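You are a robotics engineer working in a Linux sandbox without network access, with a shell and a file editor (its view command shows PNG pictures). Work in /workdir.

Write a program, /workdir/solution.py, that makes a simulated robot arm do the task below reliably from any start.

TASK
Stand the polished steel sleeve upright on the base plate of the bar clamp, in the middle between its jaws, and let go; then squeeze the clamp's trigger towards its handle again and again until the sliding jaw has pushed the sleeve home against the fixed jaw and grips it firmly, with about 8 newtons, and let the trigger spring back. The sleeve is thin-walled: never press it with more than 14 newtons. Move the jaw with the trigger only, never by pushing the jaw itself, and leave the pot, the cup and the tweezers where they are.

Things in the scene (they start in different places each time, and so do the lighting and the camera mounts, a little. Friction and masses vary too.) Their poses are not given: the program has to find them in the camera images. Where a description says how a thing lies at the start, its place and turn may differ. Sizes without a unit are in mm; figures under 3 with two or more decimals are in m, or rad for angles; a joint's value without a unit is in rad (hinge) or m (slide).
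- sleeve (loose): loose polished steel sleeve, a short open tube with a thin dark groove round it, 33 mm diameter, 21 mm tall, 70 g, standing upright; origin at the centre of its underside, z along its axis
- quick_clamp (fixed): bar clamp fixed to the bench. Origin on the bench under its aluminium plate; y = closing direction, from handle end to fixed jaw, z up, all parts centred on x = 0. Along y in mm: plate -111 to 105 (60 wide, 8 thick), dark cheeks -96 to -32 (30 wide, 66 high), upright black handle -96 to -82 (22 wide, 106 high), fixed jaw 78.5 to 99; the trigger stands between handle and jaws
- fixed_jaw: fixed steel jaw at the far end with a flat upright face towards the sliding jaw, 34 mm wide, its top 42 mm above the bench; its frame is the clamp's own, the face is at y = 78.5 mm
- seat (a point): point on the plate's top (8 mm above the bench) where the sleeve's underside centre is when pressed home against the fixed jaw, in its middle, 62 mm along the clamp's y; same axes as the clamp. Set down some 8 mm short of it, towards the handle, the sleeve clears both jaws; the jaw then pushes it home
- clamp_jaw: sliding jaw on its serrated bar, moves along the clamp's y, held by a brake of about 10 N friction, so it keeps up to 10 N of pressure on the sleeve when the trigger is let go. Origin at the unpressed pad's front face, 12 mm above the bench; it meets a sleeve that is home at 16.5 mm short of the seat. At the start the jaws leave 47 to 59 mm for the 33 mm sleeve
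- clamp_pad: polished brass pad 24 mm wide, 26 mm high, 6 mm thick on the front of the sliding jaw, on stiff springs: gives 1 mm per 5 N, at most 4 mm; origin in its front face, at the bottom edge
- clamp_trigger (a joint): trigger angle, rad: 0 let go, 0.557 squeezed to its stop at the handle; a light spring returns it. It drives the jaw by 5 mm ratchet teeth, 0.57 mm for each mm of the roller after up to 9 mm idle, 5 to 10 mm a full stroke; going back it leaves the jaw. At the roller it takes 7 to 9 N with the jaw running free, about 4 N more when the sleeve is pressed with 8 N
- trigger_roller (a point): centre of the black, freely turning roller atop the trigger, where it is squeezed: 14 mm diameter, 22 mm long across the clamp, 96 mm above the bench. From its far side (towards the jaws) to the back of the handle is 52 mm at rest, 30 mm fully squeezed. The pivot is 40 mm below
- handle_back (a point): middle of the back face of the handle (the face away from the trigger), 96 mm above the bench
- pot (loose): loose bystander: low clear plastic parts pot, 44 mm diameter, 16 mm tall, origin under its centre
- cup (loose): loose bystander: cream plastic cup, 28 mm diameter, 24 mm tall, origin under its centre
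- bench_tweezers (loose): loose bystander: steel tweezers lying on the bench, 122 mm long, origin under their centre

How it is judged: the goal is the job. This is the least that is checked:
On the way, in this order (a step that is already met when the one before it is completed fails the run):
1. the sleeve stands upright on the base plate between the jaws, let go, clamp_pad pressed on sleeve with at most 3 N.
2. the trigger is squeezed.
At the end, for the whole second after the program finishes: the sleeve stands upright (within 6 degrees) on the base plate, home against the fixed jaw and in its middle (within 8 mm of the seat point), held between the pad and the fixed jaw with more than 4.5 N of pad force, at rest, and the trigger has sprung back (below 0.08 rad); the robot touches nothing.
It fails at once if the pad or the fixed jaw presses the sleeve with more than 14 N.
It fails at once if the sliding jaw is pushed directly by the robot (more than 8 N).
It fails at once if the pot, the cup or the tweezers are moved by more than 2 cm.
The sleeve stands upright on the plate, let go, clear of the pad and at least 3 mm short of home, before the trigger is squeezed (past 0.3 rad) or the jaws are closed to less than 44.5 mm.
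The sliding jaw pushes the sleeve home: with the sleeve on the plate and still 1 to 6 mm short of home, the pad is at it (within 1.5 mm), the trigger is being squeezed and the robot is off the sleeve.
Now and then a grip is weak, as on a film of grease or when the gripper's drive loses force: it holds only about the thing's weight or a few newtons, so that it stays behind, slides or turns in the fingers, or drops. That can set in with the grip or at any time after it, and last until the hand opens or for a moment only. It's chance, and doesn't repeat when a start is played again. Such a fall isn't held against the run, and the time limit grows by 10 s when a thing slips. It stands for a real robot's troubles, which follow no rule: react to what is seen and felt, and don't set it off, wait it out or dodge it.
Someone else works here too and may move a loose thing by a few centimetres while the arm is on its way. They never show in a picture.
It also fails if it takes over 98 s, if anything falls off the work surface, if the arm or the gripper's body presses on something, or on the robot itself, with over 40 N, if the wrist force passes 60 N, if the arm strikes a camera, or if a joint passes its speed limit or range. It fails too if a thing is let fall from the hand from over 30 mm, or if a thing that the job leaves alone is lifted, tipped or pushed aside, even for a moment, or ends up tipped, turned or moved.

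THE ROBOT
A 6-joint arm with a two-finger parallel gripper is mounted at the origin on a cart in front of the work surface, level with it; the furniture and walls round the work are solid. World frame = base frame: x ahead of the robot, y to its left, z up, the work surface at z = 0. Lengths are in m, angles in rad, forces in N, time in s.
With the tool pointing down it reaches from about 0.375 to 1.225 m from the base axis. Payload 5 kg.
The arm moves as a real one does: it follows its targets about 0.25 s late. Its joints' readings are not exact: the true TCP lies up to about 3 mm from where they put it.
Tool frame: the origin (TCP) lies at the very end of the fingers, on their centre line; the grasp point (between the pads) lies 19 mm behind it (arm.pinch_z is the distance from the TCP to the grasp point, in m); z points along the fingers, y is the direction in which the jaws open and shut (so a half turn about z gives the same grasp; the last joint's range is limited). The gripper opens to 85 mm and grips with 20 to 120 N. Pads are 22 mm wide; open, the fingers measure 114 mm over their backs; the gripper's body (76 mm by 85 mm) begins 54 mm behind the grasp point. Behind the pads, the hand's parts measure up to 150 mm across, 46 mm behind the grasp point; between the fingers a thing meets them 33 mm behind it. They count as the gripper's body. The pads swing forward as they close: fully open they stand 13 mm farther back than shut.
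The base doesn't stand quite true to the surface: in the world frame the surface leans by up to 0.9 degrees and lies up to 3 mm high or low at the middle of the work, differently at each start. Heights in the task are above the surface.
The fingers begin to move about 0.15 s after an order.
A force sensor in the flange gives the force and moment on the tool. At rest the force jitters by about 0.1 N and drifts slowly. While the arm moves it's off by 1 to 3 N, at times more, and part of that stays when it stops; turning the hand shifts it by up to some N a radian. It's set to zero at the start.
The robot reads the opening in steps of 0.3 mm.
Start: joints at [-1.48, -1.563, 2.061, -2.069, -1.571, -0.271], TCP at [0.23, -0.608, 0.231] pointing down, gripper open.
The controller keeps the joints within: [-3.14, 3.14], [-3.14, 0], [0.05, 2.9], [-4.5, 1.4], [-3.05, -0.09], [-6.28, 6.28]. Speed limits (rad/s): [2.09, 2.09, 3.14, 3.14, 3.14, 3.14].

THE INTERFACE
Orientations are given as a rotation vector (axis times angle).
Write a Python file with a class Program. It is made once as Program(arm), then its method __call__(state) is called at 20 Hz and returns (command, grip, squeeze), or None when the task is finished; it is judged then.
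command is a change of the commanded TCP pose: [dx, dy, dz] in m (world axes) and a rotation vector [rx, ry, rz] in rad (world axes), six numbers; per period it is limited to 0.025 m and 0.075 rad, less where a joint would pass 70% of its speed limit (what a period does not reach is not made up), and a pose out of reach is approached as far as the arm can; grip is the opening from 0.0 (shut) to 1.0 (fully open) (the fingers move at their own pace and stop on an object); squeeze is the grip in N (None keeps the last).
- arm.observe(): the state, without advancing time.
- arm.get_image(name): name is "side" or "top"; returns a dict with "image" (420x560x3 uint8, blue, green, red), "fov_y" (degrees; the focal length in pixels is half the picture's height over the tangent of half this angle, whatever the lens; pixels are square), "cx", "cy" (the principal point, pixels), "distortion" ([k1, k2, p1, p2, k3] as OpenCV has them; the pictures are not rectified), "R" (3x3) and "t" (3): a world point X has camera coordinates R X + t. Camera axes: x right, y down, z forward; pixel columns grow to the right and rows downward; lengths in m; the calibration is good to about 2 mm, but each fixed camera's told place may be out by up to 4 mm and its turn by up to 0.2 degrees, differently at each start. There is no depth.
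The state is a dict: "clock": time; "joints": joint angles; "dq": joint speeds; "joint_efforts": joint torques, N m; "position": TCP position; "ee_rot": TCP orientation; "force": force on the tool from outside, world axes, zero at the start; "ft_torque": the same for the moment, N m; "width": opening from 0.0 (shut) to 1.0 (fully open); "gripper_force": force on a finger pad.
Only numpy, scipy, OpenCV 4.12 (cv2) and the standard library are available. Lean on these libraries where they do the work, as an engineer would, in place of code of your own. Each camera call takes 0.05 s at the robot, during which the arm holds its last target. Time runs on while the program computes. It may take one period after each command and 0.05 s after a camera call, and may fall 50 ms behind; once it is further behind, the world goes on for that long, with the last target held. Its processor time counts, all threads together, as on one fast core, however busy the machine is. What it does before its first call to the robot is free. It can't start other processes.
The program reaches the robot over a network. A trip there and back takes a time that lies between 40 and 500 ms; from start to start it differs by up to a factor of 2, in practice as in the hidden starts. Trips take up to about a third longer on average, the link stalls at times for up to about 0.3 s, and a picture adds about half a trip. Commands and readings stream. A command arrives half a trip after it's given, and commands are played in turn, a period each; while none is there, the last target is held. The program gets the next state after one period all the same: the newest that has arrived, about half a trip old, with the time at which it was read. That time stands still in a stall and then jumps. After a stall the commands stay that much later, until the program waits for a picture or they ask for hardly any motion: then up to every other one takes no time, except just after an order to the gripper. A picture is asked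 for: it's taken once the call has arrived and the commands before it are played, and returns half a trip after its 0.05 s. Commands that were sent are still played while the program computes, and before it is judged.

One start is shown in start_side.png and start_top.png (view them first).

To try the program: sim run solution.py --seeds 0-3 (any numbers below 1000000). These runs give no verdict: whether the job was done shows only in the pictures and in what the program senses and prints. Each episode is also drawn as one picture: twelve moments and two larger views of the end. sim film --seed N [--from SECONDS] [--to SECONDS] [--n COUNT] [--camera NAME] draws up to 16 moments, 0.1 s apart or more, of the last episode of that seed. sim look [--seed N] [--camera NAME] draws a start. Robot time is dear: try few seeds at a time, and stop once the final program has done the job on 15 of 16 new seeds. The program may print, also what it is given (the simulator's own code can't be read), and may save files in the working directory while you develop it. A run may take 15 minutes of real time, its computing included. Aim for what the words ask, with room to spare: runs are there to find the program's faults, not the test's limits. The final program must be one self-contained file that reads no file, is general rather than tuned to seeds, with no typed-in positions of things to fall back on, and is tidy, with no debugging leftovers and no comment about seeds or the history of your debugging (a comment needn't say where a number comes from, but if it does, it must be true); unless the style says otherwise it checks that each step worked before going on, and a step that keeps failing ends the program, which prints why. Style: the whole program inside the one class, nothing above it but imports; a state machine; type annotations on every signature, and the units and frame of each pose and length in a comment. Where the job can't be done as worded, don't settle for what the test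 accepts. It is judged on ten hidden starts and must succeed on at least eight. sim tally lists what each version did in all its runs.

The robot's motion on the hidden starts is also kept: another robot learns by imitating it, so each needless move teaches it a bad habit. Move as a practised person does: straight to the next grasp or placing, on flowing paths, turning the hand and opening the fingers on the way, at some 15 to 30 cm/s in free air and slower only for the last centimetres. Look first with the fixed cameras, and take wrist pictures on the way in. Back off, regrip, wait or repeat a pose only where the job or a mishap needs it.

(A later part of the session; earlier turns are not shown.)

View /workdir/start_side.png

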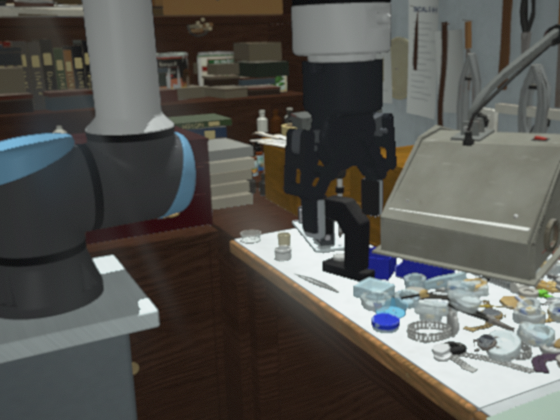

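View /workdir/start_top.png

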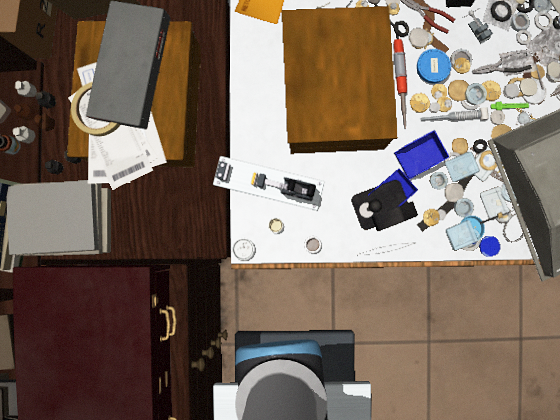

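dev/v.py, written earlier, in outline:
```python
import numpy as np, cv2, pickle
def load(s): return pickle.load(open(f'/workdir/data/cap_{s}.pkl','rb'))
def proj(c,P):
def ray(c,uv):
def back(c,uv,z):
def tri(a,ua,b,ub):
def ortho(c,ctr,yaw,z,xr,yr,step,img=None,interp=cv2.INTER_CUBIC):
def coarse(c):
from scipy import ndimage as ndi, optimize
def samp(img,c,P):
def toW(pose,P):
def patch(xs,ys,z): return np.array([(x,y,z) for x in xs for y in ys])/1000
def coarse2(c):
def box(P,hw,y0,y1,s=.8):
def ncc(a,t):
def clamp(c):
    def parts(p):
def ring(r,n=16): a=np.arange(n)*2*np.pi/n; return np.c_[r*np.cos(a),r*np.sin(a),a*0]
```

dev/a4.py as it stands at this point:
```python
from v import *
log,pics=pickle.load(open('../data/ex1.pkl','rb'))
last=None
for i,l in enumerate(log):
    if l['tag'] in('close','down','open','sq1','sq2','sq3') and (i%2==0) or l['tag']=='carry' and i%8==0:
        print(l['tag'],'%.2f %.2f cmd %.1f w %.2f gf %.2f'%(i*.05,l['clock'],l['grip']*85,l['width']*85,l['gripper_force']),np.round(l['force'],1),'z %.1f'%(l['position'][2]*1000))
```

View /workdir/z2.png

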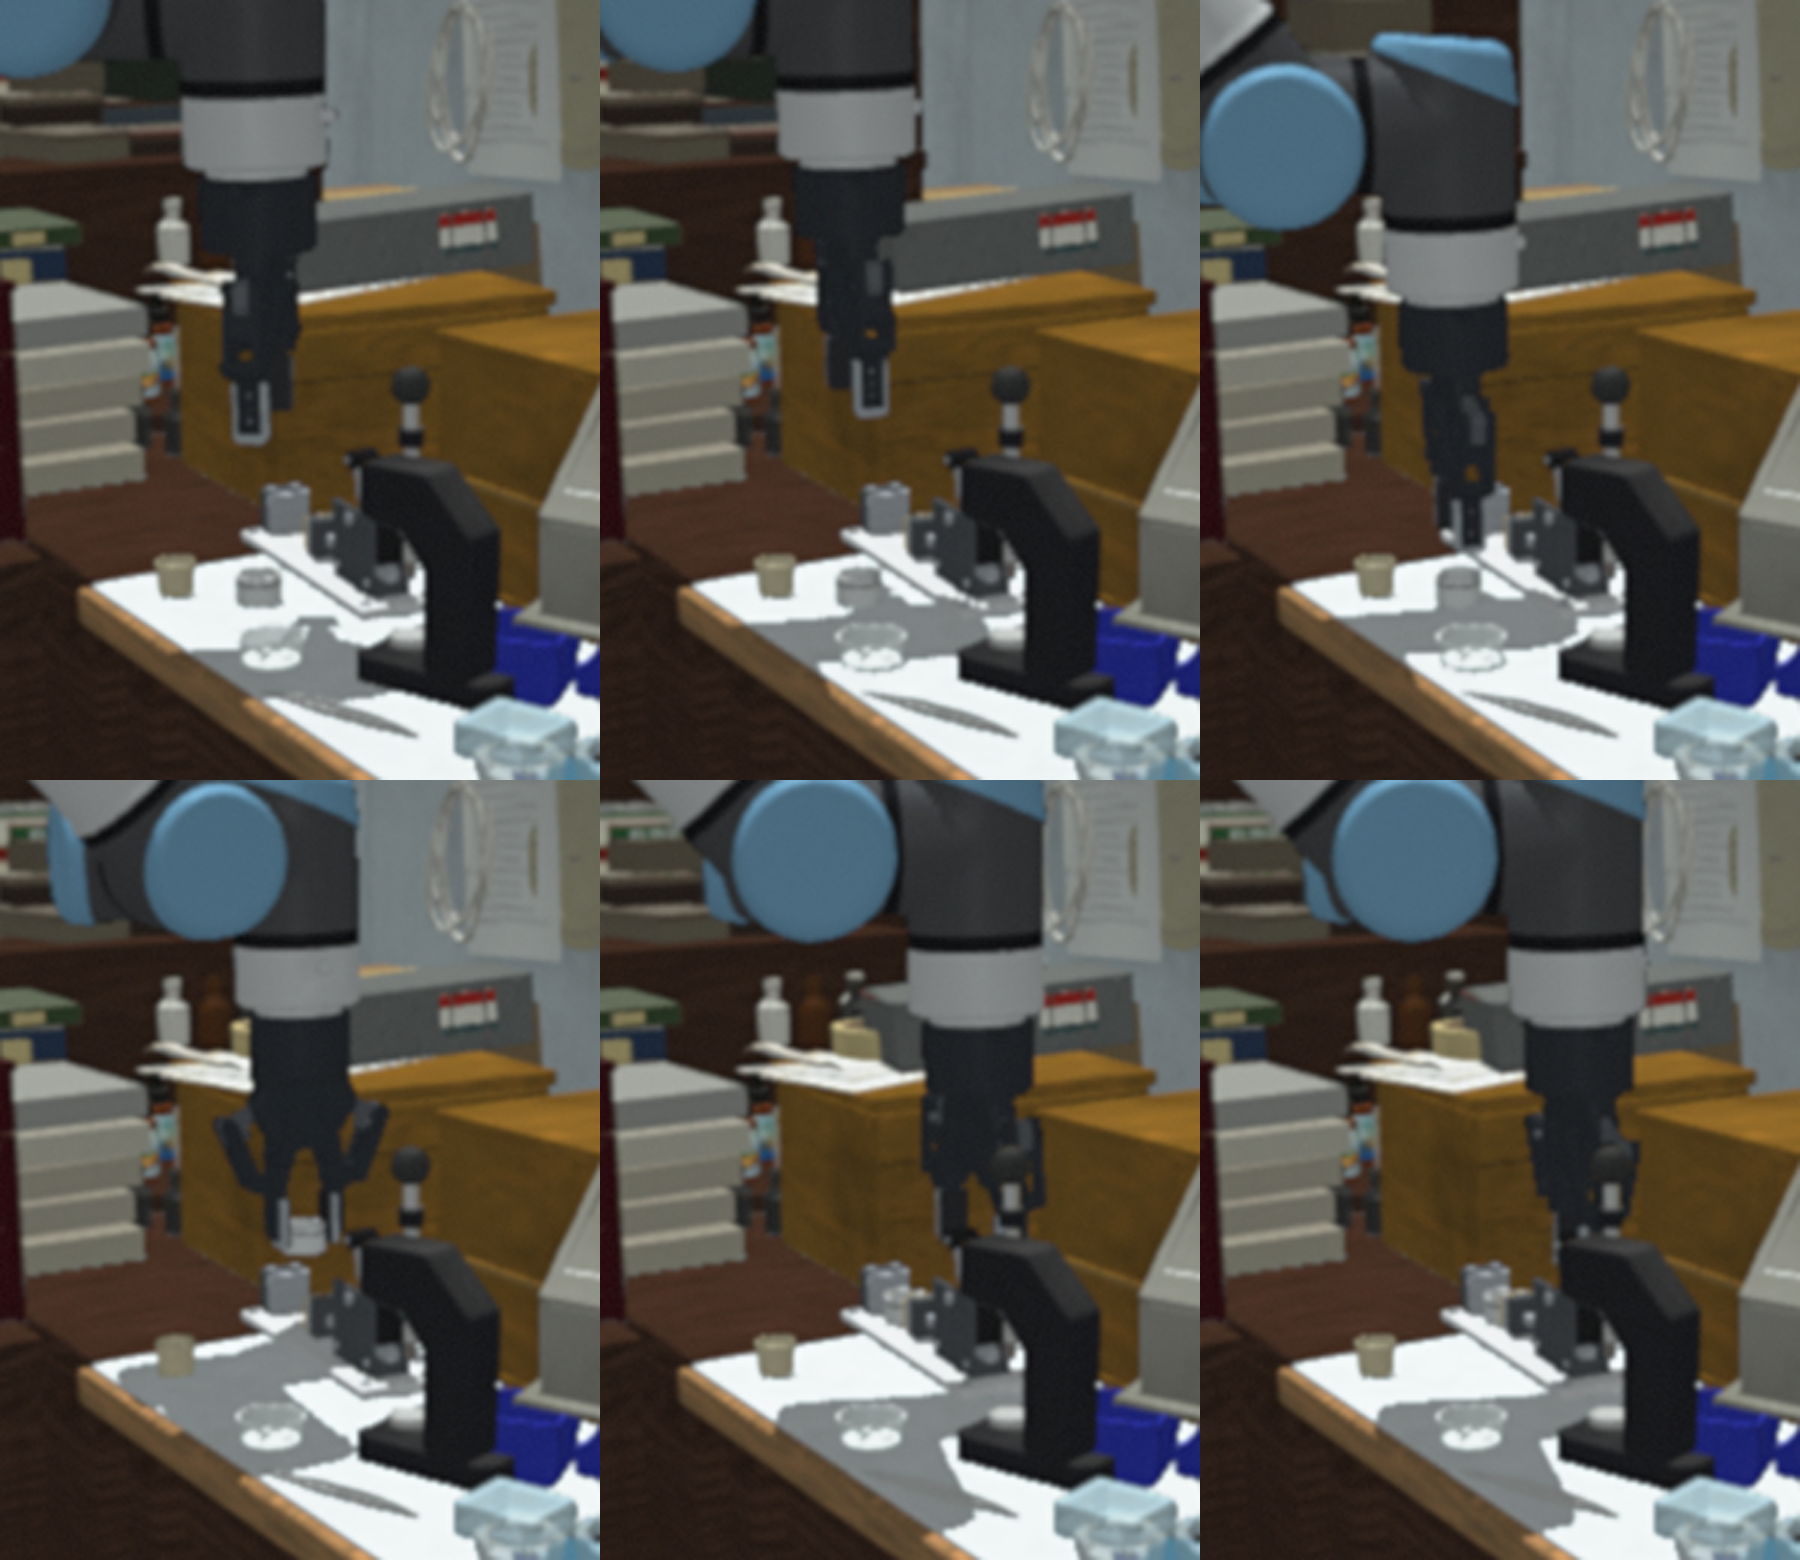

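```bash
cd /workdir/dev; cat > a6.py <<'E'
from v import *
np.set_printoptions(suppress=True,linewidth=200)
D=[load(s) for s in range(24)]
C=[clamp(d['top'])[0] for d in D]
R=[]
for z in (.0,.13,.19):
    m=np.mean([ortho(d['top'],(0,0),0,z,(.38,.62),(-.28,-.04),.0004) for d in D],0)
    m=(255*(m/255)**.5).astype('u1')
    for k in np.arange(.4,.62,.05): cv2.line(m,(0,int((k-.38)/.0004)),(600,int((k-.38)/.0004)),(0,160,0)); cv2.putText(m,'%.2f'%k,(0,int((k-.38)/.0004)),0,.5,(0,0,255))
    for k in np.arange(-.25,-.04,.05): cv2.line(m,(int((k+.28)/.0004),0),(int((k+.28)/.0004),600),(0,160,0)); cv2.putText(m,'%.2f'%k,(int((k+.28)/.0004),15),0,.5,(0,0,255))
    for b in C:
        P=toW(b[:3],np.array([[-.018,-.12,0],[-.018,-.156,0],[.018,-.156,0],[.018,-.12,0]]))
        cv2.polylines(m,[np.int32(np.c_[P[:,1]+.28,P[:,0]-.38]/.0004)],False,(0,0,255))
    R.append(m)
log,pics=pickle.load(open('../data/ex1.pkl','rb'))
c=pics[0]['side']
print(tri(pics[0]['top'],(381,218),c,(200+410/3,40+385/3)))
a=cv2.resize(c['image'][140:300,290:450],None,fx=3.75,fy=3.75,interpolation=cv2.INTER_CUBIC); a=(255*(a/255)**.6).astype('u1')
for z in (0,.05,.1,.15,.2):
    u=(proj(c,[.501,-.153,z])-[290,140]+.5)*3.75; cv2.circle(a,tuple(np.int32(u)),3,(0,0,255),-1)
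d=D[0]
print(tri(d['top'],(545,297),d['side'],(372,246)),tri(d['top'],(496,155),d['side'],(372,246)))
t=ortho(d['top'],(0,0),0,.15,(.15,.75),(-.7,-.1),.001)
s=cv2.resize(pics[0]['side']['image'],(600,600))
cv2.imwrite('../z.png',np.vstack([np.hstack(R),np.hstack([a,t,s])]))
E
python3 a6.py
```

View /workdir/z.png

```text
(array([ 0.50039325, -0.15317077,  0.18076158]), np.float64(0.003561262057864528))
(array([ 0.35989964, -0.46381966,  0.14531442]), np.float64(0.00024491759047653495)) (array([ 0.55028175, -0.3371897 ,  0.10024594]), np.float64(0.17507528399110966))
```

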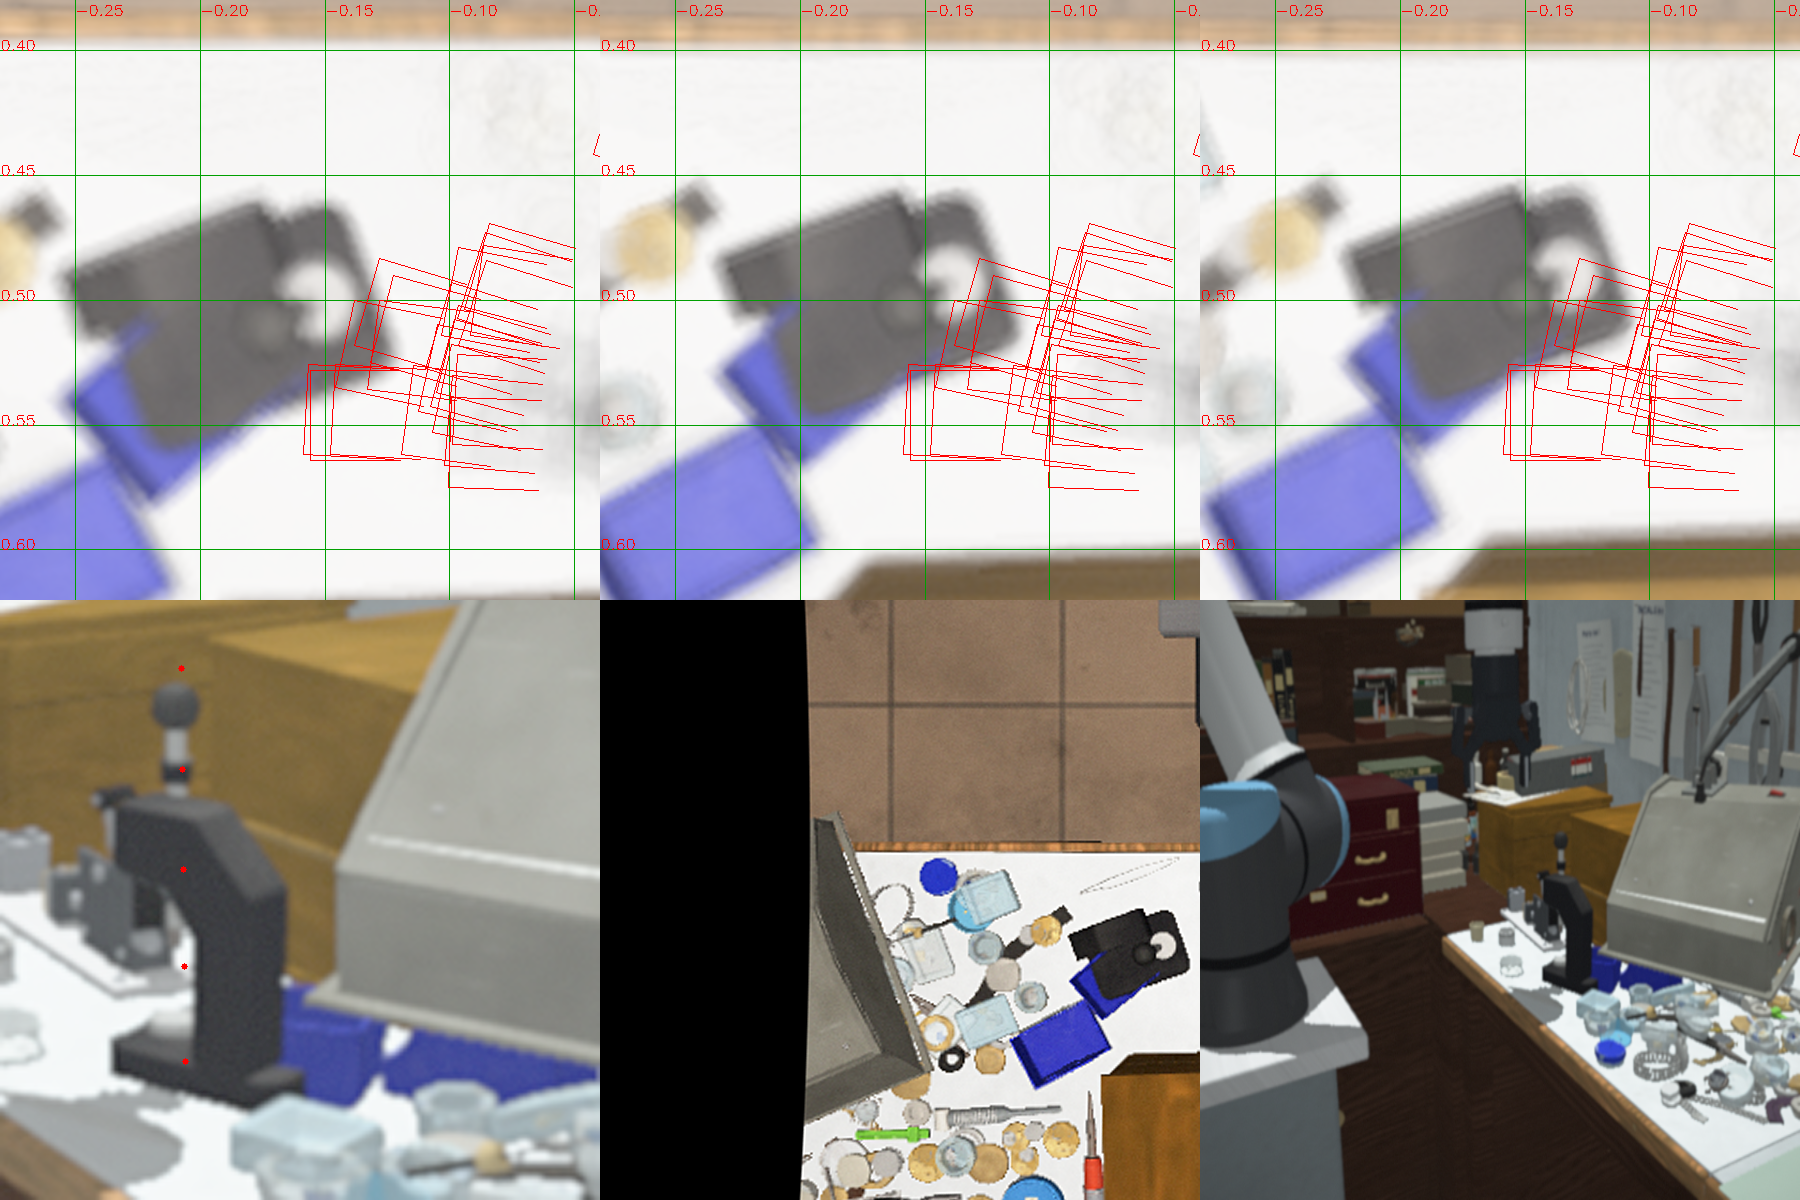

